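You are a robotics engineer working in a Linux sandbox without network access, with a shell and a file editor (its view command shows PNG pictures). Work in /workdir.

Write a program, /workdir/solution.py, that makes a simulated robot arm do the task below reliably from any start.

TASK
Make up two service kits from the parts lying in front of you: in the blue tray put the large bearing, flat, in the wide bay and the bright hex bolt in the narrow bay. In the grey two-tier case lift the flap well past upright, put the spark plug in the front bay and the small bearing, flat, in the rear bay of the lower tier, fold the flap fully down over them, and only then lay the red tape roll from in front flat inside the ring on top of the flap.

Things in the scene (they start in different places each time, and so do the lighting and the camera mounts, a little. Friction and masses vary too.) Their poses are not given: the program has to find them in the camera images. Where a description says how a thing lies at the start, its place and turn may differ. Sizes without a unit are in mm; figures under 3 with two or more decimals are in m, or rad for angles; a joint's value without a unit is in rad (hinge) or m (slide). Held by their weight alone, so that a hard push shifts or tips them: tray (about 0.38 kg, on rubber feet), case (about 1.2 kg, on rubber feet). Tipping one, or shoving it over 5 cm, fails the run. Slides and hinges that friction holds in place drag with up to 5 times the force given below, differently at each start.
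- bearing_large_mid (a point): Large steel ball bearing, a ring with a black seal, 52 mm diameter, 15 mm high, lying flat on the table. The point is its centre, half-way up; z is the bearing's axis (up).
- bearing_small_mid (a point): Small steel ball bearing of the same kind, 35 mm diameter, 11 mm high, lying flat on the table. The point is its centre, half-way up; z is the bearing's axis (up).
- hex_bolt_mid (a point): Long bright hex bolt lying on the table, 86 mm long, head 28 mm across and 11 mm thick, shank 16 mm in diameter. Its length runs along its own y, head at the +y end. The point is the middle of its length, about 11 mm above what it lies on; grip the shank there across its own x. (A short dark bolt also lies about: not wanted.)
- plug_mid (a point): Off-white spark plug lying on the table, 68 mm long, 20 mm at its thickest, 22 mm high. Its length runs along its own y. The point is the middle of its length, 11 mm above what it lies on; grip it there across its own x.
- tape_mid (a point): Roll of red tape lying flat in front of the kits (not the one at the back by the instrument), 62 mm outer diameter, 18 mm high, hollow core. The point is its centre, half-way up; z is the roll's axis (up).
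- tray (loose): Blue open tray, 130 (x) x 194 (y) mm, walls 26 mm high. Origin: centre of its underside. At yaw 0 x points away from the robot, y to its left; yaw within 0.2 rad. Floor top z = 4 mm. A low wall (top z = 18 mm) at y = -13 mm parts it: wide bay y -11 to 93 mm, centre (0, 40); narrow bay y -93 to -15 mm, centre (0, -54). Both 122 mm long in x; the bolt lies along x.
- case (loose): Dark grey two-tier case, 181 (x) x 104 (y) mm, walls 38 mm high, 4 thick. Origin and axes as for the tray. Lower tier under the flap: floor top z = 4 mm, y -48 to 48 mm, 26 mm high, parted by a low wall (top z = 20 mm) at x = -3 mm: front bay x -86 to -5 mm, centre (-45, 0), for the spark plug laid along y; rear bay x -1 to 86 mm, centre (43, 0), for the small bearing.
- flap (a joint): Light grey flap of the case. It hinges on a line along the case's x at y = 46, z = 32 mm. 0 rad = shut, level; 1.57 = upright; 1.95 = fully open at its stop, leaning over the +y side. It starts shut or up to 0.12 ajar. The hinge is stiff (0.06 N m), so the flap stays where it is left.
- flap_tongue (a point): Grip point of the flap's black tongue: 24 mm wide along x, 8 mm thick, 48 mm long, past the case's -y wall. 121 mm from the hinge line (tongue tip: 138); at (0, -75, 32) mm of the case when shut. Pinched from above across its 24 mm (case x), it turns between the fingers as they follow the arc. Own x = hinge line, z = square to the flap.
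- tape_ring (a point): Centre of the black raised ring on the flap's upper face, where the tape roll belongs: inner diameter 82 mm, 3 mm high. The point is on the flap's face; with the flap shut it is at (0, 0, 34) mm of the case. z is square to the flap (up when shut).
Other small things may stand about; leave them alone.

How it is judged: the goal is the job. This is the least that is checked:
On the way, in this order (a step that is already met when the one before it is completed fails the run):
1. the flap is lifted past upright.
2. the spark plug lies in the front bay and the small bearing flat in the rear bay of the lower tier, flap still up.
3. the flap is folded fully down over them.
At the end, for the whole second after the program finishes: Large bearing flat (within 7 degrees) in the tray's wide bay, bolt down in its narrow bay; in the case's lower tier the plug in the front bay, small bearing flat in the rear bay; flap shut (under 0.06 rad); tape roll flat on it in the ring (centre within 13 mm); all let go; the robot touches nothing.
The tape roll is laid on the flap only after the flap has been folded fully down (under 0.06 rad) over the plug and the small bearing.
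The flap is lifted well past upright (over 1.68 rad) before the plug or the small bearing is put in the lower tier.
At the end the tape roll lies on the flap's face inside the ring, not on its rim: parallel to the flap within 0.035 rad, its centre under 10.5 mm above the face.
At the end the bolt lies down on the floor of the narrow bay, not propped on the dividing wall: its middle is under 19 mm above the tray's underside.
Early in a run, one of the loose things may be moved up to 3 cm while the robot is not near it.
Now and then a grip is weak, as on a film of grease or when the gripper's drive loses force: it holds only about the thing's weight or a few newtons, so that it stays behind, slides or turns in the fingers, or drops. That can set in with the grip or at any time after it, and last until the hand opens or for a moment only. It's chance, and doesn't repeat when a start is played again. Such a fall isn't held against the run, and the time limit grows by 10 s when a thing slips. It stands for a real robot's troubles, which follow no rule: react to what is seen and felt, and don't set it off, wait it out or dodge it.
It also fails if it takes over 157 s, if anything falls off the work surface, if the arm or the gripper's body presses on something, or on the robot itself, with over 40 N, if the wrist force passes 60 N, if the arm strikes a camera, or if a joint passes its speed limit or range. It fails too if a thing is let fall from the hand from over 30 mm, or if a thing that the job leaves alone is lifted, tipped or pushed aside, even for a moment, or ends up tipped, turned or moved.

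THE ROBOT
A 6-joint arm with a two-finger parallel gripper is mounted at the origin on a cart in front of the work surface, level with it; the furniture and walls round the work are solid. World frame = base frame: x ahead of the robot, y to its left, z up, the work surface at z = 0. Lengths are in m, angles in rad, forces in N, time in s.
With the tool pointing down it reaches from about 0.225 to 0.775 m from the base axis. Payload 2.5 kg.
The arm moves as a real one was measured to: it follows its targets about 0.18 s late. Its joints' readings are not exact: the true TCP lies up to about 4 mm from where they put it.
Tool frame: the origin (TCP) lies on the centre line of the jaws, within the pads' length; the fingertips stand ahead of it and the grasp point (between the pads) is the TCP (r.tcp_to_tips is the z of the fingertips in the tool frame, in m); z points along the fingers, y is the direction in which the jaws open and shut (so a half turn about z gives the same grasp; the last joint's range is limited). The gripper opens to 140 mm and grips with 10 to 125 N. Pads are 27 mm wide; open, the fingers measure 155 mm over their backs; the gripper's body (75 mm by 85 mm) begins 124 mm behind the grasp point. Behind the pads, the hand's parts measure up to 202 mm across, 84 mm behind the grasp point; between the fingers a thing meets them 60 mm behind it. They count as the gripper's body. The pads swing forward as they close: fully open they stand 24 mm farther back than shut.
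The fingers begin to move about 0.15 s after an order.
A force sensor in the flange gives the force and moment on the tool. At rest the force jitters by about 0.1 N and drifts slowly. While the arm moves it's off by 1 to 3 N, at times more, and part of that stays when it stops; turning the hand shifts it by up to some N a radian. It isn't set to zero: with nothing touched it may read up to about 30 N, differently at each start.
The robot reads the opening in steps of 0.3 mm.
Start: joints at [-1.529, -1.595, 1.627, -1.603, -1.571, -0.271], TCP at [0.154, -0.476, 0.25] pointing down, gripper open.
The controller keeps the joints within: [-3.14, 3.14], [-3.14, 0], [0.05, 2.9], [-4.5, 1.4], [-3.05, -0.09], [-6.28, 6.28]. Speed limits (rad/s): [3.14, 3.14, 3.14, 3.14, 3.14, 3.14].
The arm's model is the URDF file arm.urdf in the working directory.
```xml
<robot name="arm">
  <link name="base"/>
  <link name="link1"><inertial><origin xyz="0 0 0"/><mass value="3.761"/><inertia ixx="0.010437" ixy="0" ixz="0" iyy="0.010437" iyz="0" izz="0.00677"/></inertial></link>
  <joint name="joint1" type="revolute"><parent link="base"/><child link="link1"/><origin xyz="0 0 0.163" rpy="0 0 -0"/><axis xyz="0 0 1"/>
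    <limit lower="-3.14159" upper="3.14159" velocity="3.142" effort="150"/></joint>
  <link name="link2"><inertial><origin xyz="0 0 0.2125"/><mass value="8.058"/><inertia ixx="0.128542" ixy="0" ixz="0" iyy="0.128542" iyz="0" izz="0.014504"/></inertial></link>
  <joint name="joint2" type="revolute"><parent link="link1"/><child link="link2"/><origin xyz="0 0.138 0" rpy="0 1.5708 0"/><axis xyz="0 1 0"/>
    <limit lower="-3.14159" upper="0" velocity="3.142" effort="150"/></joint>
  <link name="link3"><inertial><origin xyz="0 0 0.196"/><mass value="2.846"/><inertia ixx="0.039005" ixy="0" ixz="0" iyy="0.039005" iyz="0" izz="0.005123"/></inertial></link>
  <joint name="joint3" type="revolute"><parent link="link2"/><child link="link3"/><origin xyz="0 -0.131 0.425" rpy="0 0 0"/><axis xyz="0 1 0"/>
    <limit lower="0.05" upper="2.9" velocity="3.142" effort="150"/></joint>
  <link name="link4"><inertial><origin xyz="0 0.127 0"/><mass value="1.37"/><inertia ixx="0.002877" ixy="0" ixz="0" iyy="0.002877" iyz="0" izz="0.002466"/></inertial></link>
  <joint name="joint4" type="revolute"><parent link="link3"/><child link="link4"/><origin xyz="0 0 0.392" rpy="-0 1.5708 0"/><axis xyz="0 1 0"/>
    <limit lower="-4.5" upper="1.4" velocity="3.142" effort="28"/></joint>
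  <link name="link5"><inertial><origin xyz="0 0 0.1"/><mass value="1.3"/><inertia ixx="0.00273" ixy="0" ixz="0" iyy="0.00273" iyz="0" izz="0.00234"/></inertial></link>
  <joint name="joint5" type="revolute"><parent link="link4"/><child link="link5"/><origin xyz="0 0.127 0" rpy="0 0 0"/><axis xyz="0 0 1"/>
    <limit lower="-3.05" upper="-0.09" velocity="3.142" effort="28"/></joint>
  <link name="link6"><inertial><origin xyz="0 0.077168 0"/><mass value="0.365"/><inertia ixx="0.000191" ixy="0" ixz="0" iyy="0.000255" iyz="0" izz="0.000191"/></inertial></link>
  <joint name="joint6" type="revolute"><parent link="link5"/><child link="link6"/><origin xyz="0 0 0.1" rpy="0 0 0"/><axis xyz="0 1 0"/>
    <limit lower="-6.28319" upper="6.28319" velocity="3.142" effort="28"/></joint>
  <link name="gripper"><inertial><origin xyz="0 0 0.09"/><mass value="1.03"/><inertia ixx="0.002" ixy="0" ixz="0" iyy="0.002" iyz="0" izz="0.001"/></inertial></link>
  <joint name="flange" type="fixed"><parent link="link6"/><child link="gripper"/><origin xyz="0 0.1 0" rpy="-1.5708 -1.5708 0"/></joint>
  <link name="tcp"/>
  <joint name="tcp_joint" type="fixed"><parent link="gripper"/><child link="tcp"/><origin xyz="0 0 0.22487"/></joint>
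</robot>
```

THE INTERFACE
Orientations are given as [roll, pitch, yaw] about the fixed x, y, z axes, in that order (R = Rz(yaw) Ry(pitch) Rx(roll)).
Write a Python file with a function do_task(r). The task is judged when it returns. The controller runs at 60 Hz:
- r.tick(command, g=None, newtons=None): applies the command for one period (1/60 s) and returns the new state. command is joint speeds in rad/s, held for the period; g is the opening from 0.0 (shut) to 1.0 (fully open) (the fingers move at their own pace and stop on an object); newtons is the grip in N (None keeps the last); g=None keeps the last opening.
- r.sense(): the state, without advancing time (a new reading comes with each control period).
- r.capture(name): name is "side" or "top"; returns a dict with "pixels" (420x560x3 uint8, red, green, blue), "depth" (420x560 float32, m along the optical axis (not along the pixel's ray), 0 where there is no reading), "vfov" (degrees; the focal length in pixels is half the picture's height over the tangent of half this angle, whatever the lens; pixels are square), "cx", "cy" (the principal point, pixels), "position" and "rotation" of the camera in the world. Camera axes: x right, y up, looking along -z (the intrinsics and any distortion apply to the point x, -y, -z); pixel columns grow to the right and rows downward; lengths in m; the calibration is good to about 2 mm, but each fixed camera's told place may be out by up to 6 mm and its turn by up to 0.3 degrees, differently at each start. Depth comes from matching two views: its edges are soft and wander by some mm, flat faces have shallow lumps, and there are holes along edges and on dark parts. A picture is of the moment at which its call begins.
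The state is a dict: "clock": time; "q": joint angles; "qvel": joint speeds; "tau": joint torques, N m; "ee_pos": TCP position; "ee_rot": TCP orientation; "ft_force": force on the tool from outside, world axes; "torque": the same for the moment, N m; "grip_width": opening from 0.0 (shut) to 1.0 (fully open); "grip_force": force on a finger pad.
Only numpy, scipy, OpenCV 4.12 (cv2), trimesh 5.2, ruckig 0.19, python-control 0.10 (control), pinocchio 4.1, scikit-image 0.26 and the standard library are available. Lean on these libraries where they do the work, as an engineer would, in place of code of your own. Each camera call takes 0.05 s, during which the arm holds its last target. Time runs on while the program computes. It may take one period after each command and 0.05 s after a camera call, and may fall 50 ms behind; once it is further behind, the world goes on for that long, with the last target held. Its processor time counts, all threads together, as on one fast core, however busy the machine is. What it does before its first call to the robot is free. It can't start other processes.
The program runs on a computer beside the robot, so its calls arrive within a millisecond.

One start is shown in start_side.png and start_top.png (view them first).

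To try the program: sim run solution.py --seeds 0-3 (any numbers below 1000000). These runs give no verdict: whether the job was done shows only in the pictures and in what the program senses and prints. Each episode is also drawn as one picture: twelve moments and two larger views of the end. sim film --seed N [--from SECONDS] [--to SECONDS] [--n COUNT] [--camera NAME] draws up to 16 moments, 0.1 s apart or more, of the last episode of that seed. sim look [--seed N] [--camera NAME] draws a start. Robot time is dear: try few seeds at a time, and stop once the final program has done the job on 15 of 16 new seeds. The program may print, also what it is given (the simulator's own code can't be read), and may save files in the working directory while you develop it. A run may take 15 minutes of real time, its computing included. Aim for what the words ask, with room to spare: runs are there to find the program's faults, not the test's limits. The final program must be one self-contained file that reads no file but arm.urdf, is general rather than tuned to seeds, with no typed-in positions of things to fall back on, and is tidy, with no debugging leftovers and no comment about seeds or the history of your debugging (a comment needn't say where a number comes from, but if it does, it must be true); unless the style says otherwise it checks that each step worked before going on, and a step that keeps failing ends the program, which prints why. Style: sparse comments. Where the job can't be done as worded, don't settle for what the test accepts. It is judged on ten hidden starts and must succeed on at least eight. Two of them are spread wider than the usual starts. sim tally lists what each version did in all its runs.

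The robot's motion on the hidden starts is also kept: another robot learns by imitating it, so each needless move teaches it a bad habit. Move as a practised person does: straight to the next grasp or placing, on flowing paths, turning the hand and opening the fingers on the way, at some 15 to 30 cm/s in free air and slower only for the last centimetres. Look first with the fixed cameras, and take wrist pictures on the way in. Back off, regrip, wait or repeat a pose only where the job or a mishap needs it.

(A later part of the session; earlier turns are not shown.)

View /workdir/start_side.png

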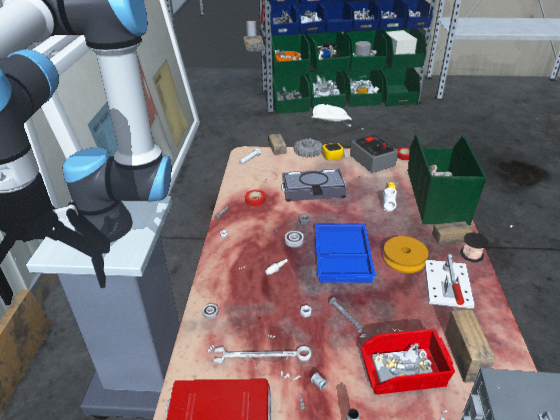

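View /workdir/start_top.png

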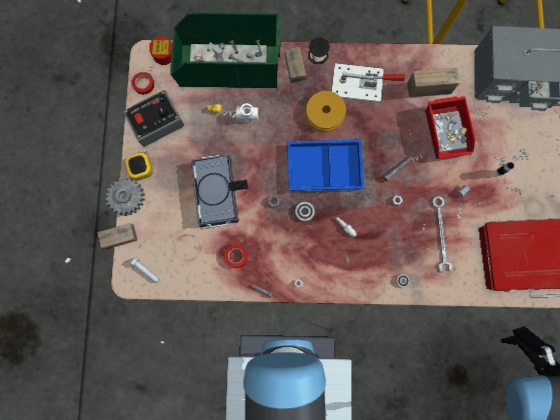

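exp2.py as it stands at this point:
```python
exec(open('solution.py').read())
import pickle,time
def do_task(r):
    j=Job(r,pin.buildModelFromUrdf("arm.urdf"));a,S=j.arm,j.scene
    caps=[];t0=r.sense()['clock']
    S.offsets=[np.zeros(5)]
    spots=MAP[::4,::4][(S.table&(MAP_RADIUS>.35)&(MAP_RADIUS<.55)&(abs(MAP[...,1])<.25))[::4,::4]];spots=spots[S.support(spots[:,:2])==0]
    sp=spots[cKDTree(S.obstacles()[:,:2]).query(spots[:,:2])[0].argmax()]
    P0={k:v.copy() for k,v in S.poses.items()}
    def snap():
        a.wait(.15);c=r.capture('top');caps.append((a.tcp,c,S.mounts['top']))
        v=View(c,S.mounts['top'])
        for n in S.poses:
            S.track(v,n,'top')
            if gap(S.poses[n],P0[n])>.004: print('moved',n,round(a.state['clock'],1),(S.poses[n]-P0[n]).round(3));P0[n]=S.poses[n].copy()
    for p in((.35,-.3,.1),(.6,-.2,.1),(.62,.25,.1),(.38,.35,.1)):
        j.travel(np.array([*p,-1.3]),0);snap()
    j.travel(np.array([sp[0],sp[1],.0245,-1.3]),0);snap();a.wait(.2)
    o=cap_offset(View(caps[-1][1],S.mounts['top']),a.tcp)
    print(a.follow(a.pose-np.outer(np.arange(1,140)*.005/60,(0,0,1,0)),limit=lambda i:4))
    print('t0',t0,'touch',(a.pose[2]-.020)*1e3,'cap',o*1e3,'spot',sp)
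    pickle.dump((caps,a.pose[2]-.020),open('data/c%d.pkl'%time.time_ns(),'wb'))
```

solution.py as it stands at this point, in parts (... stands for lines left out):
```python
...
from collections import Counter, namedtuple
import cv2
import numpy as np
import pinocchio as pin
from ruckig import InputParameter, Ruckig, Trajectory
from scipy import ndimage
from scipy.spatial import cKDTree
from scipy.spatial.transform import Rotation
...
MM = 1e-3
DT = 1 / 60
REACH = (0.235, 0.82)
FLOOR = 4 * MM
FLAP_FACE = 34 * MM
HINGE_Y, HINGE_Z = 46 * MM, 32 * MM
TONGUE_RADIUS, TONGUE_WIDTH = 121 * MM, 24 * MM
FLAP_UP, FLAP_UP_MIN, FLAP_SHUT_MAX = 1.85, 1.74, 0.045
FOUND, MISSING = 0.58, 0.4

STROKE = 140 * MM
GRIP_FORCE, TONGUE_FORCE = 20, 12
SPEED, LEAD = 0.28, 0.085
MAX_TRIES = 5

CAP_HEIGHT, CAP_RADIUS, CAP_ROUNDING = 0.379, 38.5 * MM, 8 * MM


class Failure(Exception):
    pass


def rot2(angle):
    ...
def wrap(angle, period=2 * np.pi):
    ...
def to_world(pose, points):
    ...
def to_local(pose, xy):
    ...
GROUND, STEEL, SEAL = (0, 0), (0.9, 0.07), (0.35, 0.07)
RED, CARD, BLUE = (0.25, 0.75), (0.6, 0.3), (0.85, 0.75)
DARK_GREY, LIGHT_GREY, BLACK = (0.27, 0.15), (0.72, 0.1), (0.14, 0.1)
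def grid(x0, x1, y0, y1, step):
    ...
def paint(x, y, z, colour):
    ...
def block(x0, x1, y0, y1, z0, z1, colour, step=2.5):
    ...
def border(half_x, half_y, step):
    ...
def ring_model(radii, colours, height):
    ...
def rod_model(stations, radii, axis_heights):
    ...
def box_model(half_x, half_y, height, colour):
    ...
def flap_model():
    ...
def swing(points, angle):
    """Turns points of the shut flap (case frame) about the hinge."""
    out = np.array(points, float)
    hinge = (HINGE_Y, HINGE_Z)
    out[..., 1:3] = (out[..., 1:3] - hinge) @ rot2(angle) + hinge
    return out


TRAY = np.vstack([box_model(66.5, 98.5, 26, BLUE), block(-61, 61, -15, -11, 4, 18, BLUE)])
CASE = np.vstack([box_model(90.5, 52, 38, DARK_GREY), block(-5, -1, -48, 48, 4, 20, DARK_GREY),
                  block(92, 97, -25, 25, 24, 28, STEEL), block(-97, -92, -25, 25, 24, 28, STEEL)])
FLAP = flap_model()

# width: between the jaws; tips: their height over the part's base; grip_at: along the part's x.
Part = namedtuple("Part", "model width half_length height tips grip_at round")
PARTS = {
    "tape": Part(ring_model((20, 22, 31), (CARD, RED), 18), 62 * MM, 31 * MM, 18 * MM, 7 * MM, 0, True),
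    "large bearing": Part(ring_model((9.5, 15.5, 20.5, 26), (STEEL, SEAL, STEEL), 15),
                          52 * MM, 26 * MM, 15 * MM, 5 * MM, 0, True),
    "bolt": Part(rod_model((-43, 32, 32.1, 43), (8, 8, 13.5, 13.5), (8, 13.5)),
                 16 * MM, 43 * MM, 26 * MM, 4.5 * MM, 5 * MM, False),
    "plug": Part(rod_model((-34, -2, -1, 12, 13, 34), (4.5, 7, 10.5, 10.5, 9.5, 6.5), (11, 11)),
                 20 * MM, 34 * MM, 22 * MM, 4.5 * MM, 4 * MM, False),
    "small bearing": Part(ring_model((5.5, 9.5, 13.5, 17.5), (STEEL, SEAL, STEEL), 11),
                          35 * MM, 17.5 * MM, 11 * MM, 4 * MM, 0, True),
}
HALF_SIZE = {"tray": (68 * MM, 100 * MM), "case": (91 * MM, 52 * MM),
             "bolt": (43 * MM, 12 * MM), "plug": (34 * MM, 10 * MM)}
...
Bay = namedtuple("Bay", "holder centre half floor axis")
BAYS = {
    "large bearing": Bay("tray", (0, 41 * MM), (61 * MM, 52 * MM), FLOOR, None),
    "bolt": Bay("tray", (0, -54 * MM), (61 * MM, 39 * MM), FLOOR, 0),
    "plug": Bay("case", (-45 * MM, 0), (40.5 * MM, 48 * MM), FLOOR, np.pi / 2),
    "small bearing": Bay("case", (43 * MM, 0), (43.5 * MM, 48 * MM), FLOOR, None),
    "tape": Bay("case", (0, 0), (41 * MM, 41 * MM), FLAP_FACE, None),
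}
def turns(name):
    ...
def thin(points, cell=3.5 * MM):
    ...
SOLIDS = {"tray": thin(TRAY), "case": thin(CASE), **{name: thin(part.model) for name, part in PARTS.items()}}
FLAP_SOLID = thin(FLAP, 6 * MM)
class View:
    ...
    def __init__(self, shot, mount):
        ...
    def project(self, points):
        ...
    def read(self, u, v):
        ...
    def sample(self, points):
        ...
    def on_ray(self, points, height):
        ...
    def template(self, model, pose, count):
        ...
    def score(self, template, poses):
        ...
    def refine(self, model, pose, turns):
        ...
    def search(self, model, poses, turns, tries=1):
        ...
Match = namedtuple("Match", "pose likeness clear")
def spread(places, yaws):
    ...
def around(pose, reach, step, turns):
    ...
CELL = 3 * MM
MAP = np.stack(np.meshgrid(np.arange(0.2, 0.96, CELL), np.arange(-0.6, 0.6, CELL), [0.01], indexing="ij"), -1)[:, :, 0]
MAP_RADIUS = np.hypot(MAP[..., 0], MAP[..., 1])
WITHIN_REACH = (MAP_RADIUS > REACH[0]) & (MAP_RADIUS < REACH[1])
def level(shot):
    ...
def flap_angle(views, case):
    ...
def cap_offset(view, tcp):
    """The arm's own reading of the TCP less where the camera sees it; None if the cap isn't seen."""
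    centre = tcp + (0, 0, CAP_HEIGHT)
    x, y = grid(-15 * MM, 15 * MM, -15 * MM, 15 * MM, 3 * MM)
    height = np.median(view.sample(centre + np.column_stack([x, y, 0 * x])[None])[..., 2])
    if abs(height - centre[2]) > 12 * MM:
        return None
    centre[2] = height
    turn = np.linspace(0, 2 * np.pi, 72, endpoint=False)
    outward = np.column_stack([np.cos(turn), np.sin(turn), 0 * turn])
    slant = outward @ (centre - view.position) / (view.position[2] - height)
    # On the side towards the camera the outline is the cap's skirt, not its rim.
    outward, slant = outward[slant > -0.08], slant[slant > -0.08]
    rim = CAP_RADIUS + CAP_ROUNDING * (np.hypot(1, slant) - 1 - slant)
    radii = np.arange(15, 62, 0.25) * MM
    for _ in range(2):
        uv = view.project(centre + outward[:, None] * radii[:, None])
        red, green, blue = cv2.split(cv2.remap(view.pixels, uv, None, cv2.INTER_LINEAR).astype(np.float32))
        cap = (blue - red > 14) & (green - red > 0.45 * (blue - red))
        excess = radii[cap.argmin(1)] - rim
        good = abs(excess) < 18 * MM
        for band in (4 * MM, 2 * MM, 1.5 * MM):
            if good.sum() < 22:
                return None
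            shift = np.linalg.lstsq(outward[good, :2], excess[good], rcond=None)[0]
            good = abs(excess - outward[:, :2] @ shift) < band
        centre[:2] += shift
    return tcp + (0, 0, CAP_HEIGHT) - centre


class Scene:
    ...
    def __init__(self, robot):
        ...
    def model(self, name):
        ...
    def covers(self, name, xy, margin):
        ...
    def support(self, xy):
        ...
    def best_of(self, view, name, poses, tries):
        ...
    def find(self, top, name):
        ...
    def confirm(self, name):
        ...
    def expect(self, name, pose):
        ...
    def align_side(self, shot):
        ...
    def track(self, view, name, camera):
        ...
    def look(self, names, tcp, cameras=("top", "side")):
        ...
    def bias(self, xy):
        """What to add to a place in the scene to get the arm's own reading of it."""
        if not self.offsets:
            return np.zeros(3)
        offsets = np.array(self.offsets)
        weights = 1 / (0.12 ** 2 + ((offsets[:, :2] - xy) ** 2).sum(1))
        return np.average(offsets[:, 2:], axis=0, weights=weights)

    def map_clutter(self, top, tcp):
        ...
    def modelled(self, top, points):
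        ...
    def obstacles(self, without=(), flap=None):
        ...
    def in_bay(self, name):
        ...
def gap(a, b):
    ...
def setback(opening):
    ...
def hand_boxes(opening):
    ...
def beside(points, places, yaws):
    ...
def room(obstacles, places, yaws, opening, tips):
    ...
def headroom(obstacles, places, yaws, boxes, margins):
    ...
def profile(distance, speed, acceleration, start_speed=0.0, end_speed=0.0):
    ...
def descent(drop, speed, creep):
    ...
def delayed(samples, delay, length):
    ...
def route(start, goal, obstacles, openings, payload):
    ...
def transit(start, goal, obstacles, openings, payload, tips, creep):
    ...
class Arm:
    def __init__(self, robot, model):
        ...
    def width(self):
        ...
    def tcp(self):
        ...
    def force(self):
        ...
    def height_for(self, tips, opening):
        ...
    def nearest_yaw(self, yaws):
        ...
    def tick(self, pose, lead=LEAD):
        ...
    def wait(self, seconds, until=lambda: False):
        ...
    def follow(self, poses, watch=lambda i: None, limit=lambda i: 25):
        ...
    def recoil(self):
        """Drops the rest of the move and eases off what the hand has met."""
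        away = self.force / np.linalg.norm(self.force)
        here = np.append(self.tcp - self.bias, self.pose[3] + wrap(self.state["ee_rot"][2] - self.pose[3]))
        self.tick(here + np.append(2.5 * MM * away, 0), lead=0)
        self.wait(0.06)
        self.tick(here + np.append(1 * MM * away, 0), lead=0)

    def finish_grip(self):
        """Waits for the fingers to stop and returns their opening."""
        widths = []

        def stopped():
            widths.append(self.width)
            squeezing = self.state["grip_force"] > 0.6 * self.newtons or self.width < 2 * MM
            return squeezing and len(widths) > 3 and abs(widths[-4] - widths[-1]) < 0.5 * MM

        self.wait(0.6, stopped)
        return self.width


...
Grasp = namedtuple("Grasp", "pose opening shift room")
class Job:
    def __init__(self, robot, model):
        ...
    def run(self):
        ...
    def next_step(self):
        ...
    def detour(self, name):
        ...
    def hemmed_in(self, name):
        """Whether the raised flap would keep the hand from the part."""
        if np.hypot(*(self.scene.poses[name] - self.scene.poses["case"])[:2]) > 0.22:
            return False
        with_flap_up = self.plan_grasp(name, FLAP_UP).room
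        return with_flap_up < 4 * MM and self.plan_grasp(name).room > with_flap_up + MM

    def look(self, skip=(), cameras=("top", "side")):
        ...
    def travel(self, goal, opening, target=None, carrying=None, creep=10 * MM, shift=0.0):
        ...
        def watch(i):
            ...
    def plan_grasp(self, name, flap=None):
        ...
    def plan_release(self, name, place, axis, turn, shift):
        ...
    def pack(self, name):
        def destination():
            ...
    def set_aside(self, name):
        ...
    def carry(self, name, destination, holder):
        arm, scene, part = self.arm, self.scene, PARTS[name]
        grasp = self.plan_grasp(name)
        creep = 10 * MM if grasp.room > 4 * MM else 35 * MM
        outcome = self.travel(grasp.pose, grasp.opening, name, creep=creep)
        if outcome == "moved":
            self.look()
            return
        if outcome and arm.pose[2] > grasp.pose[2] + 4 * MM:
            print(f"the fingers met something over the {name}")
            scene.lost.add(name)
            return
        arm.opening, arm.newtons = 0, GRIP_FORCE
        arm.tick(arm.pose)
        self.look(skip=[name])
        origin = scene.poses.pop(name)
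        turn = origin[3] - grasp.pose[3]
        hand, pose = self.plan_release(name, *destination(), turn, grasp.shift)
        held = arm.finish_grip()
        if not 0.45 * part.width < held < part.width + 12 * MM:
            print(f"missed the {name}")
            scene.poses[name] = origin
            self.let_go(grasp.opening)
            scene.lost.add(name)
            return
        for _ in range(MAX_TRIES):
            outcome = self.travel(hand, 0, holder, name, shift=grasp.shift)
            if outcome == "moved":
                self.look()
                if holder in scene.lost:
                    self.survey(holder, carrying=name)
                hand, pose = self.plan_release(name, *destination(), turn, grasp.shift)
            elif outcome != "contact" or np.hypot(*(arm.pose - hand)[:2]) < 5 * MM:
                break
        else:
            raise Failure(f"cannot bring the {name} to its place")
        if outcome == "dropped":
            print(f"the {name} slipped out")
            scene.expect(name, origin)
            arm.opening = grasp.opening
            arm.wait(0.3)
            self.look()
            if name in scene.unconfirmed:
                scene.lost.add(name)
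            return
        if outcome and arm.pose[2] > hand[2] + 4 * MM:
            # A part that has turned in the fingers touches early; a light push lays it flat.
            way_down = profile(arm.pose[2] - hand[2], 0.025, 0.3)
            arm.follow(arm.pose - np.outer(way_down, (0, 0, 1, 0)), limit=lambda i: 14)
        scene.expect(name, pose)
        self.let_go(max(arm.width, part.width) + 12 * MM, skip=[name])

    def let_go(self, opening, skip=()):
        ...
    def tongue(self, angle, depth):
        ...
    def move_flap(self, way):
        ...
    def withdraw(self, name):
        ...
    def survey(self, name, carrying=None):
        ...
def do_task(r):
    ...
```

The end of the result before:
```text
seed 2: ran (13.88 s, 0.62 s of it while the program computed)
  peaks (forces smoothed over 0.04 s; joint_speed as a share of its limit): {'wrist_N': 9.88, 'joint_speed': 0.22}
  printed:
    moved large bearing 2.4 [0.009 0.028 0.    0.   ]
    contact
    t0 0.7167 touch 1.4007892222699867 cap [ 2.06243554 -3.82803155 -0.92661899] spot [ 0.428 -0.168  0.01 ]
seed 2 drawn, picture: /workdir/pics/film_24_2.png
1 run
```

```bash
cd /workdir; sim run exp2.py --seeds 3-7 | grep -v drawn
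cat > t5.py <<'E'
import solution as S,glob,pickle,numpy as np
np.set_printoptions(precision=1,suppress=True,linewidth=170)
D=[pickle.load(open(f,'rb')) for f in sorted(glob.glob('data/c*.pkl'))]
V=[[(S.View(c,m),t) for t,c,m in caps] for caps,_ in D]
for R,rho in((38.5,8),(38.5,12),(38,8),(38,12),(37.5,8),(37.5,5),(39,12),(39,16)):
    S.CAP_RADIUS,S.CAP_ROUNDING=R/1e3,rho/1e3
    O=np.array([[S.cap_offset(v,t) for v,t in vs] for vs in V])*1e3
    d=O-O.mean(1,keepdims=True);print(R,rho,'rms',d[...,:2].std().round(2),'mean',O.mean((0,1)),d.mean(0)[:,:2].tolist().__repr__()[:0],d.mean(0)[:,:2].ravel())
    if rho==8 and R==38.5:
      for o,(_,z) in zip(O,D): print(round(z*1e3,1),o[:,2],o[:,0],o[:,1])
E
python3 t5.py
```

```text
seed 3: ran (13.7 s, 0.55 s of it while the program computed)
  peaks (forces smoothed over 0.04 s; joint_speed as a share of its limit): {'wrist_N': 12.55, 'joint_speed': 0.25}
  printed:
    moved plug 8.1 [-0.019  0.001  0.    -0.023]
    contact
    t0 0.65 touch 1.073803493607705 cap [ 1.19105045e-01 -4.44425855e+00  1.30315688e-03] spot [ 0.356 -0.12   0.01 ]
seed 4: ran (14.17 s, 0.63 s of it while the program computed)
  peaks (forces smoothed over 0.04 s; joint_speed as a share of its limit): {'wrist_N': 11.33, 'joint_speed': 0.26}
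  printed:
    moved case 6.5 [-0.008  0.016  0.    -0.01 ]
    contact
    t0 0.7333 touch 1.236745632806676 cap [ 5.04860815 -5.19218033 -1.56654459] spot [ 0.344 -0.24   0.01 ]
seed 5: ran (14.07 s, 0.53 s of it while the program computed)
  peaks (forces smoothed over 0.04 s; joint_speed as a share of its limit): {'wrist_N': 11.49, 'joint_speed': 0.26}
  printed:
    moved large bearing 4.0 [ 0.019 -0.014  0.     0.   ]
    contact
    t0 0.6333 touch 1.2342621499421975 cap [ 1.3762015  -4.94196817 -1.61536073] spot [ 0.344 -0.24   0.01 ]
seed 6: ran (13.22 s, 0.57 s of it while the program computed)
  peaks (forces smoothed over 0.04 s; joint_speed as a share of its limit): {'wrist_N': 10.49, 'joint_speed': 0.23}
  printed:
    moved plug 8.1 [-0.018 -0.008  0.    -0.011]
    contact
    t0 0.675 touch 1.173890410601685 cap [ 6.09257489 -2.20251573  0.35875968] spot [0.392 0.012 0.01 ]
seed 7: ran (13.82 s, 0.55 s of it while the program computed)
  peaks (forces smoothed over 0.04 s; joint_speed as a share of its limit): {'wrist_N': 12.33, 'joint_speed': 0.26}
  printed:
    moved tape 4.1 [0.022 0.008 0.    0.   ]
    contact
    t0 0.65 touch 1.0757439780072624 cap [ 6.43595702 -2.64929442 -1.79938091] spot [ 0.344 -0.144  0.01 ]
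5 run
38.5 8 rms 2.71 mean [ 3.6 -1.1 -0.2]  [-1.3 -3.9  1.9 -1.3  1.   3.3 -1.4  4.7 -0.  -2.8]
1.4 [ 0.3  0.9  0.9 -0.3 -0.9] [ 0.   3.   2.  -0.6  2.1] [-4.6 -2.1  2.9  4.3 -3.8]
1.2 [-0.2  1.   1.4  0.1  0.3] [2.7 7.3 7.5 4.8 6.1] [-6.7 -5.   1.1  3.6 -2.2]
1.1 [-0.5  1.1  1.1  0.6  0. ] [-1.3  2.4  2.2 -0.3  0.1] [-5.6 -2.7  2.2  4.  -4.4]
1.2 [-0.2 -0.3  0.  -0.3 -1.6] [ 1.3  3.8  1.6 -0.8  1.4] [-4.3 -1.3  2.3  2.9 -4.9]
1.2 [-2.2 -0.4 -0.7 -1.2 -1.6] [5.2 7.3 4.4 2.1 5. ] [-5.4 -1.5  1.7  1.7 -5.2]
1.1 [-0.7 -0.1  0.5 -0.5 -1.8] [5.5 9.  9.6 7.6 6.4] [-3.8 -2.   2.9  5.2 -2.6]
38.5 12 rms 2.04 mean [ 2.9 -0.9 -0.2]  [-1.  -2.9  1.4 -0.6  0.4  2.4 -1.1  3.4  0.3 -2.2]
38 8 rms 2.36 mean [ 3.3 -1.  -0.2]  [-1.1 -3.4  1.7 -1.1  0.7  2.9 -1.3  4.   0.  -2.4]
38 12 rms 1.71 mean [ 2.6 -0.8 -0.2]  [-0.7 -2.4  1.2 -0.3  0.2  1.9 -1.   2.6  0.3 -1.8]
37.5 8 rms 2.02 mean [ 3.  -0.9 -0.2]  [-0.9 -2.9  1.5 -0.9  0.5  2.5 -1.2  3.3  0.1 -2. ]
37.5 5 rms 2.54 mean [ 3.4 -1.  -0.2]  [-1.2 -3.7  1.8 -1.4  0.9  3.2 -1.4  4.4 -0.2 -2.4]
39 12 rms 2.37 mean [ 3.1 -1.  -0.2]  [-1.2 -3.3  1.6 -0.9  0.6  2.8 -1.2  4.1  0.  -2.6]
39 16 rms 1.73 mean [ 2.5 -0.9 -0.2]  [-0.6 -2.2  1.1 -0.3  0.2  1.9 -1.   2.8  0.3 -2.2]
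```

```bash
cd /workdir; cat > t6.py <<'E'
from solution import *
import glob,pickle
np.set_printoptions(precision=1,suppress=True,linewidth=170)
D=[pickle.load(open(f,'rb')) for f in sorted(glob.glob('data/c*.pkl'))]
ims=[]
for caps,_ in D[:3]:
  row=[]
  for t,c,m in caps:
    v=View(c,m);centre=t+(0,0,CAP_HEIGHT)-cap_offset(v,t)
    turn=np.linspace(0,2*np.pi,72,endpoint=False);out=np.column_stack([np.cos(turn),np.sin(turn),0*turn]);sl=out@(centre-v.position)/(v.position[2]-centre[2])
    radii=np.arange(15,62,.25)*MM;uv=v.project(centre+out[:,None]*radii[:,None]);r,g,b=cv2.split(cv2.remap(v.pixels,uv,None,1).astype(np.float32))
    e=radii[((b-r>14)&(g-r>.45*(b-r))).argmin(1)]*1e3
    k=np.argmax(sl);print(t*1e3,round(sl[k],2),'across',(e[(k+18)%72]+e[(k-18)%72])/2,e[(k+np.arange(0,72,6))%72])
    X,Y=np.mgrid[.06:-.06:-.0004,.06:-.06:-.0004];im=cv2.remap(v.pixels[...,::-1].copy(),v.project(centre+np.stack([X,Y,0*X],-1)),None,2);cv2.circle(im,(150,150),int(30/.4),(0,0,255));row.append(im)
  ims.append(np.hstack(row))
log,caps=pickle.load(open('data/e1.pkl','rb'));row=[]
for s,c in [caps[i] for i in (2,4,5,6,7)]:
    v=View(c['side'],level(caps[0][1]['side']));Z,X=np.mgrid[.42:.3:-.0004,-.06:.06:.0004];row.append(cv2.remap(v.pixels[...,::-1].copy(),v.project(s['ee_pos']+np.stack([X,0*X,Z],-1)),None,2)[:300,:300])
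cv2.imwrite('pics/a.png',np.vstack([i[:300,:1500] for i in ims]+[np.hstack(row)]))
E
python3 t6.py
```

View /workdir/pics/a.png

```text
[ 350. -300.  100.] 0.37 across 36.875 [36.2 36.2 36.2 36.8 40.  42.8 40.8 40.  40.  37.  36.8 36.2]
[ 600. -200.  100.] 0.43 across 36.5 [36.5 36.2 35.8 36.5 41.  42.  41.2 41.  39.8 36.5 36.2 36.2]
[620.  250.1 100. ] 0.44 across 37.125 [34.8 36.5 36.5 37.5 40.8 41.5 42.5 44.8 41.8 36.8 36.  37.2]
[380.  350.1 100. ] 0.36 across 37.5 [36.2 35.8 36.  37.8 39.5 41.2 43.3 45.2 42.  37.2 36.8 36.5]
[ 428.  -168.    24.5] 0.25 across 37.125 [37.2 37.  37.  37.  39.2 39.8 38.8 38.2 38.8 37.2 36.2 37. ]
[ 350. -300.  100.] 0.36 across 36.25 [36.8 36.5 36.  35.5 39.2 40.8 40.2 40.  40.  37.  36.5 36.5]
[ 600. -200.  100.] 0.42 across 36.125 [37.  36.  36.5 36.  39.5 41.  39.8 40.5 39.2 36.2 35.8 35.8]
[620.  250.1 100. ] 0.44 across 36.625 [35.  36.5 34.8 36.5 40.5 41.5 42.8 44.2 42.  36.8 36.  36.2]
[380.  350.1 100. ] 0.38 across 37.375 [36.5 36.5 36.8 37.8 39.8 41.2 43.3 45.2 42.2 37.  36.5 36.2]
[392.   12.   24.5] 0.1 across 36.375 [38.  38.2 35.8 35.2 36.8 36.5 36.8 37.8 37.  37.5 37.  36.8]
[ 350. -300.  100.] 0.37 across 36.625 [36.5 36.5 36.5 36.8 40.5 42.5 40.8 40.2 40.  36.5 36.5 36.8]
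[ 600. -200.  100.] 0.42 across 36.375 [36.  36.  36.5 36.5 41.2 42.8 41.2 41.2 40.8 36.2 35.2 36.8]
[620.  250.1 100. ] 0.43 across 37.25 [35.5 35.8 36.2 37.5 41.  41.8 43.  44.8 42.2 37.  36.2 36.5]
[380.  350.1 100. ] 0.36 across 37.75 [36.2 36.8 36.8 37.5 40.  41.2 43.8 45.5 42.8 38.  37.  36.5]
[ 356.  -120.    24.5] 0.16 across 37.5 [37.8 38.  37.2 37.5 39.5 39.  38.  37.8 38.  37.5 36.8 37.2]
```

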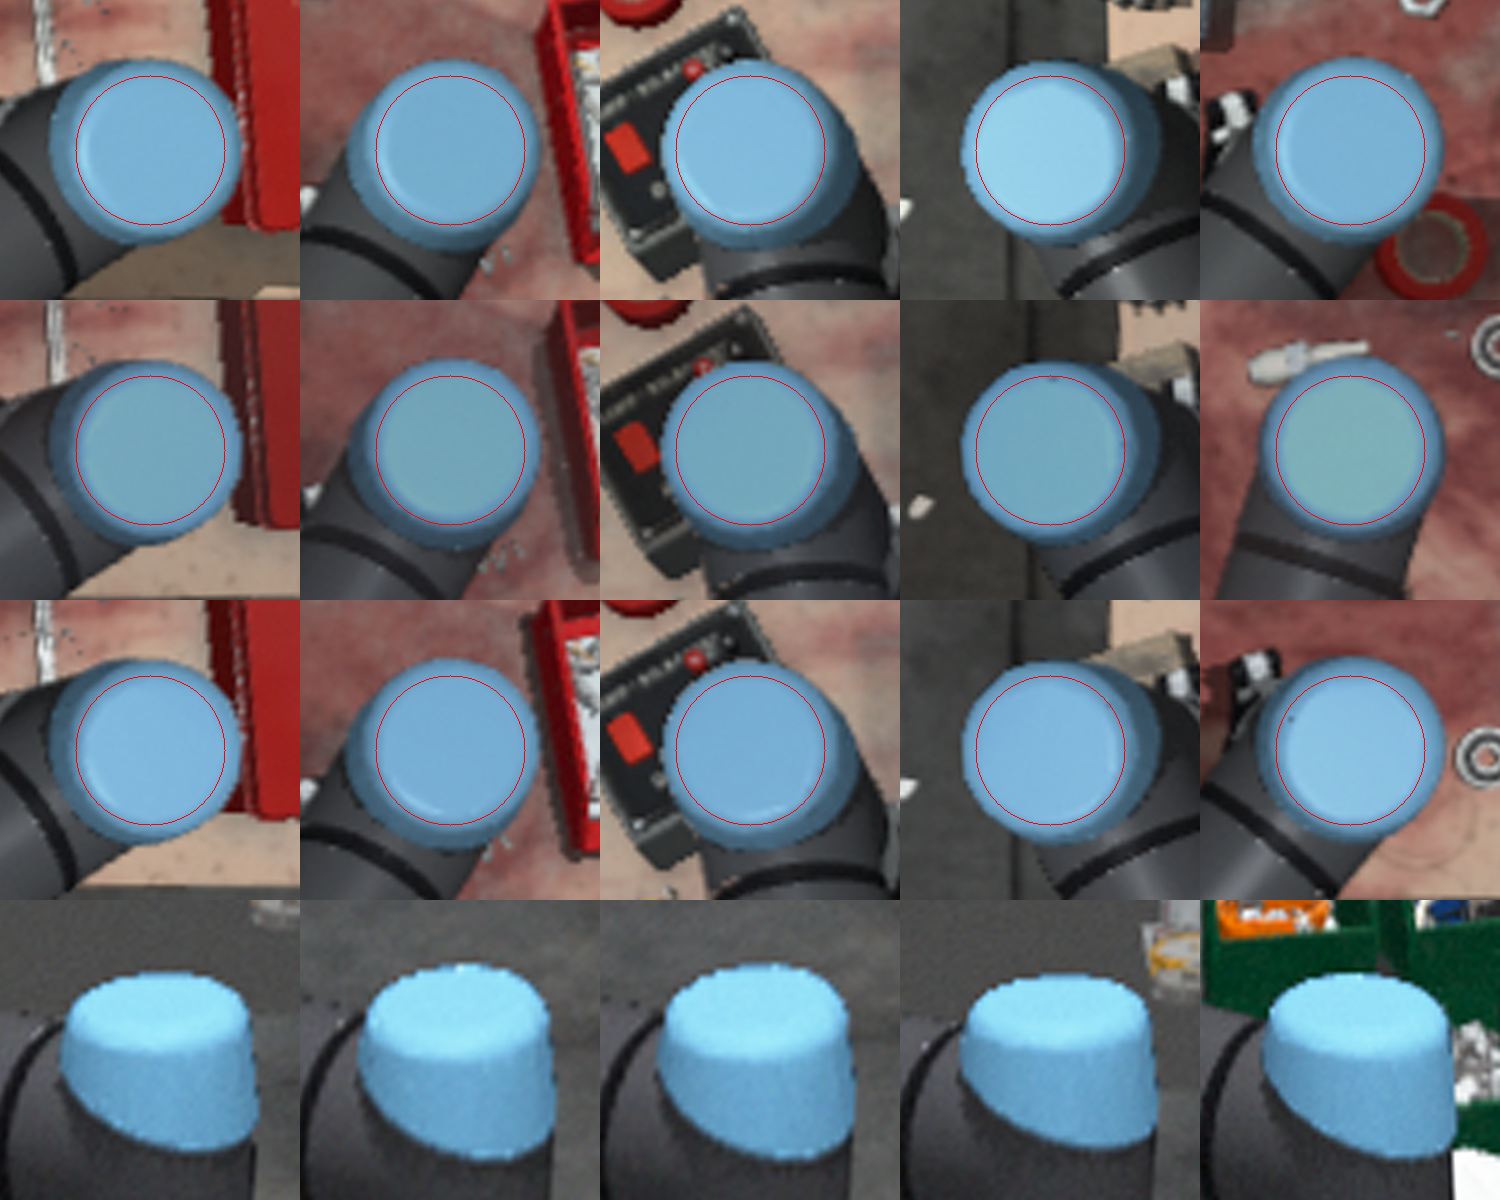

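```bash
cd /workdir; sed -i 's/for R,rho in(.*):/for R,rho in((37,10),(36.5,8),(36.5,10),(36.5,12),(36,8),(36,10),(36,12),(37,14),(37,16)):/; s/rho==8 and R==38.5/rho==12 and R==36.5/' t5.py; python3 t5.py
```

```text
37 10 rms 1.39 mean [ 2.3 -0.7 -0.2]  [-0.5 -1.9  1.  -0.3  0.   1.5 -0.9  1.9  0.4 -1.3]
36.5 8 rms 1.39 mean [ 2.3 -0.7 -0.2]  [-0.5 -1.9  1.1 -0.4  0.1  1.6 -1.   1.9  0.3 -1.2]
36.5 10 rms 1.12 mean [ 2.  -0.6 -0.2]  [-0.3 -1.4  0.8 -0.  -0.2  1.1 -0.8  1.3  0.4 -1. ]
36.5 12 rms 0.92 mean [ 1.7 -0.5 -0.2]  [-0.1 -0.9  0.6  0.3 -0.5  0.6 -0.6  0.6  0.6 -0.7]
1.4 [ 0.3  0.9  0.9 -0.3 -0.9] [-0.7 -0.1 -1.3 -1.5  0.1] [-0.9  0.3  0.8  0.8 -1.1]
1.2 [-0.2  1.   1.4  0.1  0.3] [2.3 4.1 4.2 3.8 4.1] [-3.  -2.9 -1.  -0.1 -1.5]
1.1 [-0.5  1.1  1.1  0.6  0. ] [-1.9 -0.7 -1.  -1.3 -1.2] [-2.  -0.7  0.1  0.5 -1.7]
1.2 [-0.2 -0.3  0.  -0.3 -1.6] [ 0.6  0.6 -1.8 -2.   0.6] [-0.7  1.   0.3 -0.5 -1.5]
1.2 [-2.2 -0.4 -0.7 -1.2 -1.6] [4.6 4.  1.1 1.1 4.5] [-1.6  0.6 -0.4 -1.9 -1.7]
1.1 [-0.7 -0.1  0.5 -0.5 -1.8] [5.  6.  6.3 6.7 5.8] [-0.   0.5  0.8  1.7  0.5]
36 8 rms 1.13 mean [ 2.  -0.6 -0.2]  [-0.3 -1.5  0.9 -0.1 -0.1  1.1 -0.8  1.2  0.3 -0.8]
36 10 rms 0.92 mean [ 1.7 -0.5 -0.2]  [-0.1 -0.9  0.7  0.2 -0.4  0.7 -0.6  0.6  0.4 -0.6]
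36 12 rms 0.85 mean [ 1.4 -0.4 -0.2]  [ 0.1 -0.4  0.4  0.6 -0.7  0.2 -0.5 -0.1  0.6 -0.3]
37 14 rms 0.93 mean [ 1.7 -0.5 -0.2]  [-0.1 -0.8  0.5  0.4 -0.6  0.6 -0.6  0.6  0.7 -0.8]
37 16 rms 0.88 mean [ 1.4 -0.4 -0.2]  [ 0.1 -0.3  0.3  0.7 -0.8  0.1 -0.5 -0.   0.9 -0.5]
```

```bash
cd /workdir; python3 - <<'E'
s=open('solution.py').read()
s=s.replace("0.379, 38.5 * MM, 8 * MM","0.379, 36.3 * MM, 12 * MM")
s=s.replace("return tcp + (0, 0, CAP_HEIGHT) - centre","return (tcp - centre)[:2]")
s=s.replace("return np.average(offsets[:, 2:], axis=0, weights=weights)","return np.append(np.average(offsets[:, 2:], axis=0, weights=weights), 0)")
s=s.replace("11 * MM, 4 * MM, 0, True)","11 * MM, 4.5 * MM, 0, True)").replace("15 * MM, 5 * MM, 0, True)","15 * MM, 5.5 * MM, 0, True)").replace("26 * MM, 4.5 * MM, 5","26 * MM, 5 * MM, 5").replace("22 * MM, 4.5 * MM, 4","22 * MM, 5 * MM, 4").replace("18 * MM, 7 * MM","18 * MM, 8 * MM")
open('solution.py','w').write(s)
E
cat > dev.py <<'E'
exec(open('solution.py').read())
import pickle,time,os
np.set_printoptions(precision=1,suppress=True,linewidth=170)
_do=do_task;K=np.array([1e3,1e3,1e3,57.3]);OUT=[];G={}
def say(*a): OUT.append(f"{G['r'].sense()['clock']:.2f} "+' '.join(str(x) for x in a))
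class Rec:
    def __init__(s,r): s.r=r;s.tcp_to_tips=r.tcp_to_tips;s.log=[];s.caps=[];s.sense=r.sense
    def tick(s,*a): x=s.r.tick(*a);s.log.append((x,a));return x
    def capture(s,n): x=s.r.sense();c=s.r.capture(n);s.caps.append((x,n,c));return c
def wrapm(C,n,f):
    o=getattr(C,n);setattr(C,n,lambda s,*a,**k:f(o,s,*a,**k))
def step(n):
    def f(o,s,*a,**k): G['j']=s;say('==',n,a);return o(s,*a,**k)
    wrapm(Job,n,f)
for n in('pack','set_aside','move_flap','withdraw','survey'):step(n)
M=[]
def ref(o,s,*a): m=o(s,*a);M.append(m);return m
wrapm(View,'refine',ref)
def tr(o,s,v,n,c):
    M.clear();p=s.poses[n].copy();u=n in s.unconfirmed;x=o(s,v,n,c)
    say('   trk',c,n,'UNC'*u,x,'LOST'*(n in s.lost),*[f'{m.likeness:.2f}/{m.clear:.2f} {((m.pose-p)*K)[[0,1,3]]}' for m in M if m.pose is not None]);return x
wrapm(Scene,'track',tr)
def fi(o,s,v,n):
    M.clear();x=o(s,v,n);say('   find',n,x,s.poses[n]*K if x else '',*[f'{m.likeness:.2f}/{m.clear:.2f}' for m in M]);return x
wrapm(Scene,'find',fi)
_fa=flap_angle
def flap_angle(v,c): x=_fa(v,c);say('  flap %.2f ev %.2f'%x);return x
_co=cap_offset
def cap_offset(v,t): x=_co(v,t);say('   cap',None if x is None else x*1e3);return x
def fo(o,s,p,*a,**k):
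    L=G['r'].log;i=len(L);x=o(s,p,*a,**k);F=np.array([l[0]['ft_force'] for l in L[i:]])
    say('  move',x,'T %.1f'%(len(p)/60),'zmax %.0f'%(p[:,2].max()*1e3),'end',s.pose*K,'short %.1f'%((s.pose[2]-p[-1,2])*1e3),'dF',abs(F-F[0]).max(0),'w %.1f'%(s.width*1e3));return x
wrapm(Arm,'follow',fo)
def pg(o,s,*a):
    g=o(s,*a);say('   grasp',a,'room %.0f open %.0f shift %.0f'%(g.room*1e3,g.opening*1e3,g.shift*1e3));return g
wrapm(Job,'plan_grasp',pg)
def fg(o,s): w=o(s);say('  grip %.1f N %.1f'%(w*1e3,s.state['grip_force']));return w
wrapm(Arm,'finish_grip',fg)
def do_task(r):
    G['r']=R=Rec(r)
    try:_do(R)
    finally:
        S=G['j'].scene
        for n,b in BAYS.items():
            if n in S.poses: print(n,(to_local(S.poses[b.holder],S.poses[n])-b.centre)*1e3,S.in_bay(n),end='; ')
        tag='%d_%d'%tuple(R.caps[0][2]['position'][:2]*1e5)
        print('flap %.2f'%S.flap,dict(G['j'].tries).values(),tag)
        open(f'data/log_{tag}.txt','w').write('\n'.join(OUT)+'\n');pickle.dump((R.log,R.caps,S.mounts),open(f'data/run_{tag}.pkl','wb'))
E
sim run dev.py --seeds 1; cat data/log_*
```

```text
seed 1: stopped at 43.89 s: the program stopped with an error, or used up its computing time (43.89 s, 1.43 s of it while the program computed)
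  peaks (forces smoothed over 0.04 s; joint_speed as a share of its limit): {'wrist_N': 16.48, 'joint_speed': 0.44}
  printed:
    Traceback (most recent call last):
      File "/workdir/dev.py", line 48, in do_task
        open(f'data/log_{tag}.txt','w').write('\n'.join(OUT)+'\n');pickle.dump((R.log,R.caps,S.mounts),open(f'data/run_{tag}.pkl','wb'))
                                                                   ~~~~~~~~~~~^^^^^^^^^^^^^^^^^^^^^^^^^^^^^^^^^^^^^^^^^^^^^^^^^^^^^^^^^^
    OSError: [Errno 27] File too large
    Stopped: cannot bring the small bearing to its place
    large bearing [-0.2 -0. ] True; bolt [-0.  0.] True; plug [ -87.5 -422.6] False; tape [ -89.2 -145.6] False; flap 1.69 dict_values([1, 1, 1, 1]) 30104_4205
seed 1 drawn, picture: /workdir/pics/film_30_1.png
1 run
0.10    find tray True [ 656.5 -113.5    0.     5.5] 0.82/1.00 0.49/1.00 0.63/1.00 0.55/1.00 0.29/1.00
0.17    find case True [540.  275.    0.   10.9] 0.73/1.00 0.53/1.00 0.49/1.00 0.46/1.00 0.34/1.00
0.17   flap 0.01 ev 0.93
0.17    find tape True [475.5 120.    0.    0. ] 0.74/1.00 0.62/0.36 0.59/0.37 0.41/1.00 0.42/0.37
0.24    find large bearing True [ 455.  -263.5    0.     0. ] 0.85/1.00 0.31/0.71 0.29/1.00 0.56/0.23 0.29/1.00
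0.43    find bolt True [474.  360.5   0.   20.4] 0.64/1.00 0.77/1.00 0.70/1.00 0.63/1.00 0.63/1.00
0.61    find plug True [ 491.5 -141.5    0.     9.1] 0.89/1.00 0.70/1.00 0.69/1.00 0.73/1.00 0.56/1.00
0.61    find small bearing True [486.   44.5   0.    0. ] 0.79/1.00 0.46/1.00 0.45/0.83 0.37/1.00 0.46/1.00
0.69 == pack ('large bearing',)
0.69    grasp ('large bearing',) room 12 open 76 shift 0
2.21    cap [ 3.8 -3.7]
2.39    trk side large bearing  True  0.83/1.00 [-0.6  0.1  0.1]
3.23   move None T 2.4 zmax 250 end [ 455.  -263.5   22.2  -72.1] short 0.0 dF [3.9 2.5 3.2] w 75.9
3.34    trk top tray  True  0.83/1.00 [ 0.   0.  -0.3]
3.34    trk top case  True  0.74/0.99 [ 0.   0.5 -0.3]
3.34    trk top tape  True  0.77/1.00 [0.  0.5 0. ]
3.34    trk top bolt  True  0.77/1.00 [-2. -1.  0.]
3.34    trk top plug  True  0.88/1.00 [-0.5  0.   0.7]
3.34    trk top small bearing  True  0.78/1.00 [0. 0. 0.]
3.34    cap [ 4.  -3.4]
3.54   grip 50.3 N 19.8
5.24    trk side tray  True  0.77/0.86 [-0.2  0.9  0.3]
6.08   move None T 2.5 zmax 79 end [652.7 -72.7  27.7 -72.1] short 0.0 dF [2.3 2.5 6.8] w 50.3
6.19    trk top tray  False  0.82/0.20 [-0.5 -0.5  0.3]
6.19    trk side tray  False  0.56/0.90 [ 0.3 -0.6  0.3] 0.54/0.90 [ 0.  -2.   0.3]
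6.19    trk top case  True  0.73/0.98 [ 0.  -0.5  0. ]
6.19    trk top tape  True  0.76/1.00 [0. 0. 0.]
6.19    trk top bolt  True  0.79/1.00 [1.  0.5 0.5]
6.24    trk top plug  False  0.15/0.51 [ 5.  -3.5 -3.9] 0.13/0.54 [ 36.1  -5.  -15. ]
6.24    trk side plug  True  0.07/1.00 [ 5.3 -6.   7.9] 0.83/1.00 [ -8.4 -20.2   0.7]
6.24    trk top small bearing  True  0.63/1.00 [0. 0. 0.] 0.63/1.00 [0. 0. 0.]
6.24    cap [ 4.4 -2.1]
6.28 == pack ('bolt',)
6.28    grasp ('bolt',) room 10 open 40 shift 5
8.61    trk side bolt  False  0.16/0.58 [ 0.  -4.  -4.3] 0.43/0.67 [36.5 13.8 10. ]
8.61    trk side large bearing UNC True  0.86/1.00 [-1.5  0.   0. ]
9.57   move None T 3.2 zmax 83 end [ 477.7  361.8   24.  -159.1] short 0.0 dF [11.   3.9  2.3] w 39.9
9.69    trk top tray  True  0.69/1.00 [-0.5  0.   0.3]
9.69    trk top case  False  0.73/0.46 [ 0.   0.  -0.6]
9.69    trk side case  True  0.75/0.98 [-0.3 -0.9 -0.8]
9.69    trk top tape  True  0.75/1.00 [0. 0. 0.]
9.69    trk top plug  True  0.86/1.00 [0.  1.  0.7]
9.69    trk top small bearing  True  0.78/1.00 [0. 0. 0.]
9.69    cap [ 3.3 -2.6]
9.89   grip 14.2 N 22.4
12.62    trk side tray  True  0.69/0.81 [ 0.8  0.9 -0.4]
13.43   move None T 3.5 zmax 88 end [ 666.2 -166.8   29.5 -174.5] short 0.0 dF [2.3 3.  5. ] w 14.2
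13.54    trk top tray  False  0.62/0.50 [ 1.   0.5 -0.5] 0.59/0.51 [-2.5  1.  -4.3]
13.54    trk side tray  False  0.49/0.75 [ 0.3  1.9 -0.7] 0.50/0.75 [1. 1. 0.]
13.54    trk top case  True  0.72/1.00 [ 0.   0.  -0.3]
13.54    trk top tape  True  0.75/1.00 [0. 0. 0.]
13.54    trk top plug  True  0.77/1.00 [0.  0.5 0. ]
13.54    trk top small bearing  True  0.77/1.00 [0. 0. 0.]
13.54    cap [ 4.1 -2.7]
13.62 == move_flap ('up',)
15.69    trk side case  True  0.63/0.70 [-0.3  0.6 -1. ] 0.63/0.72 [ 0.  0. -2.]
15.69    trk side bolt UNC True  0.88/1.00 [-1. -2.  0.]
16.59   move None T 2.9 zmax 82 end [553.3 200.8  37.  -79.4] short 0.0 dF [11.   6.4  2.6] w 46.0
16.91   grip 23.1 N 17.1
18.68   move False T 1.8 zmax 157 end [524.9 352.5 152.1 -79.4] short 0.0 dF [ 5.9  7.5 15.2] w 23.4
18.79   flap 1.79 ev 0.82
18.79    trk top tray  True  0.61/1.00 [ 1.   0.  -0.5] 0.61/1.00 [ 1.   0.  -0.5]
18.79    trk top case  False  0.54/0.08 [-1.  -5.   1.4]
18.79    trk side case  True  0.58/0.93 [-1.8 -1.9 -2.4] 0.61/0.91 [-2.5  5.  -0.3]
18.79    trk top tape  True  0.76/1.00 [0. 0. 0.]
18.79    trk top plug  True  0.88/1.00 [ 0.  -0.5  0. ]
18.79    trk top small bearing  True  0.73/1.00 [0. 0. 0.]
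18.84    cap [ 3.5 -2.4]
18.93 == pack ('small bearing',)
18.93    grasp ('small bearing',) room 12 open 59 shift 0
20.77    trk side small bearing  True  0.79/1.00 [0.1 0.1 0.1]
21.61   move None T 2.6 zmax 211 end [486.   44.5  22.7 -79.4] short 0.0 dF [2.4 2.9 2.5] w 58.9
21.73    trk top tray  True  0.64/1.00 [-0.5  0.   0.3] 0.64/1.00 [-0.5  0.   0.3]
21.73    trk top case  False LOST 0.28/0.97 [-1.  -5.  -1.7] 0.29/0.96 [ -0.5 -12.5  -2.6]
21.73    trk side case  False LOST 0.56/0.50 [-1.8 -1.4  0.9] 0.50/0.51 [ -6.  -20.5  -6.6]
21.73    trk top tape  False  0.71/0.50 [ 0. -2.  0.]
21.73    trk side tape  True  0.81/0.71 [-1.6 -0.4  0.1]
21.73    trk top plug  True  0.88/1.00 [ 0.5  0.  -0.7]
21.77    cap [ 4.1 -2. ]
21.93   grip 33.0 N 19.4
23.57    trk side case  False LOST 0.36/0.90 [ 0.7 -7.9 -2.2] 0.33/0.91 [  0.  -15.   -0.8]
23.77   move moved T 2.5 zmax 88 end [578.7 288.4  68.6 -79.4] short 40.4 dF [1.9 2.  5.3] w 33.0
23.88    trk top tray  True  0.60/1.00 [-0.5  0.   0.5] 0.60/1.00 [-0.5  0.   0.5]
23.88    trk top case  False LOST 0.30/0.20 [-0.  -5.  -1.7]
23.88    trk side case  False LOST 0.29/0.93 [ 2.2 -7.9 -3.3] 0.28/0.95 [  2.  -15.   -4.4]
23.88    trk top tape  False  0.00/0.01 [1.5 2.  0. ]
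23.88    trk side tape  True  0.83/1.00 [-0.6  0.1  0.1]
23.88    trk top plug  True  0.89/1.00 [-0.5  0.   0.7]
23.88    cap [ 2.8 -1.6]
23.88 == survey ('case',)
25.93   move None T 2.0 zmax 140 end [200.  288.4 140.  -79.4] short 0.0 dF [2.2 1.9 1.6] w 33.0
26.14   flap 1.67 ev 0.73
26.14    trk top tray  True  0.63/1.00 [ 0.5  0.  -0.3] 0.63/1.00 [ 0.5  0.  -0.3]
26.14    trk top case  False LOST 0.35/0.95 [-1.5 -4.  -1.4] 0.36/0.95 [-1.5 -3.5 -0.6]
26.19    trk side case  True  0.59/0.93 [ 1.2 -7.9 -3. ] 0.62/0.93 [  1.  -10.   -3.2]
26.19    trk top tape  True  0.75/1.00 [0. 0. 0.]
26.19    trk top plug  True  0.88/1.00 [ 0.5  0.  -0.7]
26.19    cap [ 4.1 -2.6]
26.25    find case False  -0.15/0.86 -0.13/0.88 -0.12/0.88 -0.13/0.84 -0.14/0.87
27.98    trk side case  False LOST 0.38/0.91 [-0.8 -0.4 -0.2] 0.37/0.91 [-8.5 -7.  -0.8]
28.18   move moved T 2.5 zmax 140 end [579.1 280.6  61.3 -79.4] short 33.1 dF [3.3 1.7 2.3] w 33.0
28.28    trk top tray  True  0.60/1.00 [-0.5  0.   0. ] 0.60/1.00 [-0.5  0.   0. ]
28.28    trk top case  False LOST 0.41/0.24 [-0.5 -1.  -0.6]
28.28    trk side case  False LOST 0.32/0.90 [-5.3 -0.9  2.3] 0.35/0.88 [-4.5  2.5  6. ]
28.28    trk top tape  False  0.00/0.00 [0. 0. 0.]
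28.28    trk side tape  True  0.81/1.00 [-0.6 -0.4  0.1]
28.28    trk top plug  True  0.88/1.00 [-0.5  0.   0.7]
28.28    cap [ 2.8 -1.7]
28.28 == survey ('case',)
30.33   move None T 2.0 zmax 140 end [200.  280.6 140.  -79.4] short 0.0 dF [2.2 1.7 1.9] w 33.0
30.55   flap 1.78 ev 0.80
30.55    trk top tray  True  0.61/1.00 [ 1.   0.  -0.5] 0.61/1.00 [ 1.   0.  -0.5]
30.55    trk top case  False LOST 0.31/0.96 [-1.  -2.  -0.6] 0.29/0.97 [-10.   38.5   0.3]
30.60    trk side case  True  0.57/0.92 [ 0.7 -2.4  1.8] 0.60/0.91 [-1.5  1.5  1.7]
30.60    trk top tape  True  0.75/1.00 [ 0.  -0.5  0. ]
30.60    trk top plug  True  0.89/1.00 [ 0.5  0.  -0.7]
30.60    cap [ 4.1 -2.5]
30.65    find case False  -0.14/0.86 -0.13/0.88 -0.14/0.88 -0.14/0.89 -0.15/0.87
32.38    trk side case  False LOST 0.32/0.90 [-0.8 -3.9  0.4] 0.36/0.91 [  0.  -16.   -1.4]
32.58   move moved T 2.5 zmax 140 end [577.6 286.5  61.3 -79.4] short 33.1 dF [2.5 1.8 2. ] w 33.0
32.68    trk top tray  True  0.64/1.00 [-0.5  0.   0.3] 0.64/1.00 [-0.5  0.   0.3]
32.68    trk top case  False LOST 0.37/0.20 [ 0.  -2.  -0.6]
32.68    trk side case  False LOST 0.32/0.89 [-4.3 -0.9  2.3] 0.32/0.90 [-2.5 -1.   4. ]
32.68    trk top tape  False  0.00/0.00 [0.  0.5 0. ]
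32.68    trk side tape  True  0.81/1.00 [-1.1  0.1  0.1]
32.68    trk top plug  True  0.88/1.00 [-0.5  0.   0.7]
32.68    cap [ 2.8 -1.4]
32.68 == survey ('case',)
34.77   move None T 2.0 zmax 140 end [200.  286.5 140.  -79.4] short 0.0 dF [3.6 2.3 2.3] w 33.0
34.97   flap 1.70 ev 0.87
34.97    trk top tray  True  0.60/1.00 [0.  0.5 0.3] 0.60/1.00 [0.  0.5 0.3]
34.97    trk top case  False LOST 0.35/0.98 [-0.5 -4.5  0.3] 0.36/0.98 [-1.5 -4.5 -0.6]
35.02    trk side case  True  0.60/0.92 [ 1.2 -4.4 -1.9] 0.60/0.93 [ 0.5 -4.5 -1.2]
35.02    trk top tape  True  0.76/1.00 [0.  0.5 0. ]
35.02    trk top plug  True  0.88/1.00 [ 0.5  0.  -0.7]
35.02    cap [ 3.9 -2.5]
35.07    find case False  -0.13/0.88 -0.12/0.86 -0.12/0.83 -0.12/0.86 -0.13/0.82
36.80    trk side case  False LOST 0.38/0.88 [ 1.2 -5.4 -1.6] 0.37/0.87 [-18.5 -11.   -5.2]
37.00   move moved T 2.5 zmax 140 end [577.6 286.6  61.3 -79.4] short 33.1 dF [2.5 2.2 2.4] w 33.0
37.10    trk top tray  True  0.60/1.00 [ 0.  -0.5  0. ] 0.60/1.00 [ 0.  -0.5  0. ]
37.10    trk top case  False LOST 0.38/0.22 [ 1.  -4.5  0.6]
37.10    trk side case  False LOST 0.34/0.86 [-1.3 -3.4  1.8] 0.32/0.88 [-3.  -3.5  2.8]
37.10    trk top tape  False  0.00/0.01 [ 0. -2.  0.]
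37.10    trk side tape  True  0.80/1.00 [-0.6  0.1  0.1]
37.10    trk top plug  True  0.88/1.00 [-0.5  0.   0.7]
37.10    cap [ 2.5 -1.7]
37.10 == survey ('case',)
39.18   move None T 2.0 zmax 140 end [200.  286.6 140.  -79.4] short 0.0 dF [2.2 1.9 2. ] w 33.0
39.40   flap 1.70 ev 0.84
39.40    trk top tray  True  0.61/1.00 [-0.5  0.   0. ] 0.61/1.00 [-0.5  0.   0. ]
39.40    trk top case  False LOST 0.38/0.97 [-1.  -4.   0.6] 0.38/0.96 [-0.5 -3.   0.6]
39.46    trk side case  False LOST 0.58/0.92 [ 1.7 -3.4 -2.4] 0.56/0.93 [ 1.5 -7.5 -4.1]
39.46    trk top tape  True  0.76/1.00 [0. 0. 0.]
39.46    trk top plug  True  0.88/1.00 [0. 0. 0.]
39.46    cap [ 3.9 -2.6]
39.52    find case False  -0.13/0.89 -0.13/0.89 -0.15/0.87 -0.17/0.88 -0.13/0.87
41.25    trk side case  False LOST 0.39/0.90 [ 0.7 -3.4 -2.2] 0.36/0.88 [-1.5 -5.   4.1]
41.45   move moved T 2.5 zmax 140 end [577.6 286.6  61.3 -79.4] short 33.1 dF [3.1 2.2 2.2] w 33.0
41.55    trk top tray  True  0.61/1.00 [ 1.   0.  -0.5] 0.61/1.00 [ 1.   0.  -0.5]
41.55    trk top case  False LOST 0.38/0.21 [ 1.  -5.  -1.7]
41.55    trk side case  False LOST 0.32/0.86 [ 0.7 -5.4 -1.6] 0.31/0.85 [ 1.  -2.  -0.6]
41.55    trk top tape  False  0.00/0.01 [-2.5 -0.5  0. ]
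41.55    trk side tape  True  0.82/1.00 [-0.6  0.1  0.1]
41.55    trk top plug  True  0.87/1.00 [0. 0. 0.]
41.55    cap [ 2.8 -1.5]
41.55 == survey ('case',)
43.58   move None T 2.0 zmax 140 end [200.  286.6 140.  -79.4] short 0.0 dF [2.  2.8 2.5] w 33.0
43.78   flap 1.69 ev 0.74
43.78    trk top tray  True  0.63/1.00 [-0.5  0.   0. ] 0.63/1.00 [-0.5  0.   0. ]
43.78    trk top case  False LOST 0.38/0.95 [-1.  -3.5  0.8] 0.37/0.95 [-1.5 -2.5  0.6]
43.83    trk side case  False LOST 0.58/0.89 [ 1.2 -2.4 -0.5] 0.59/0.90 [ 0.5 -3.  -1.2]
43.83    trk top tape  True  0.76/1.00 [0. 0. 0.]
43.83    trk top plug  True  0.87/1.00 [0. 0. 0.]
43.83    cap [ 4.  -2.7]
43.89    find case False  -0.13/0.89 -0.14/0.91 -0.14/0.86 -0.12/0.86 -0.14/0.81
```

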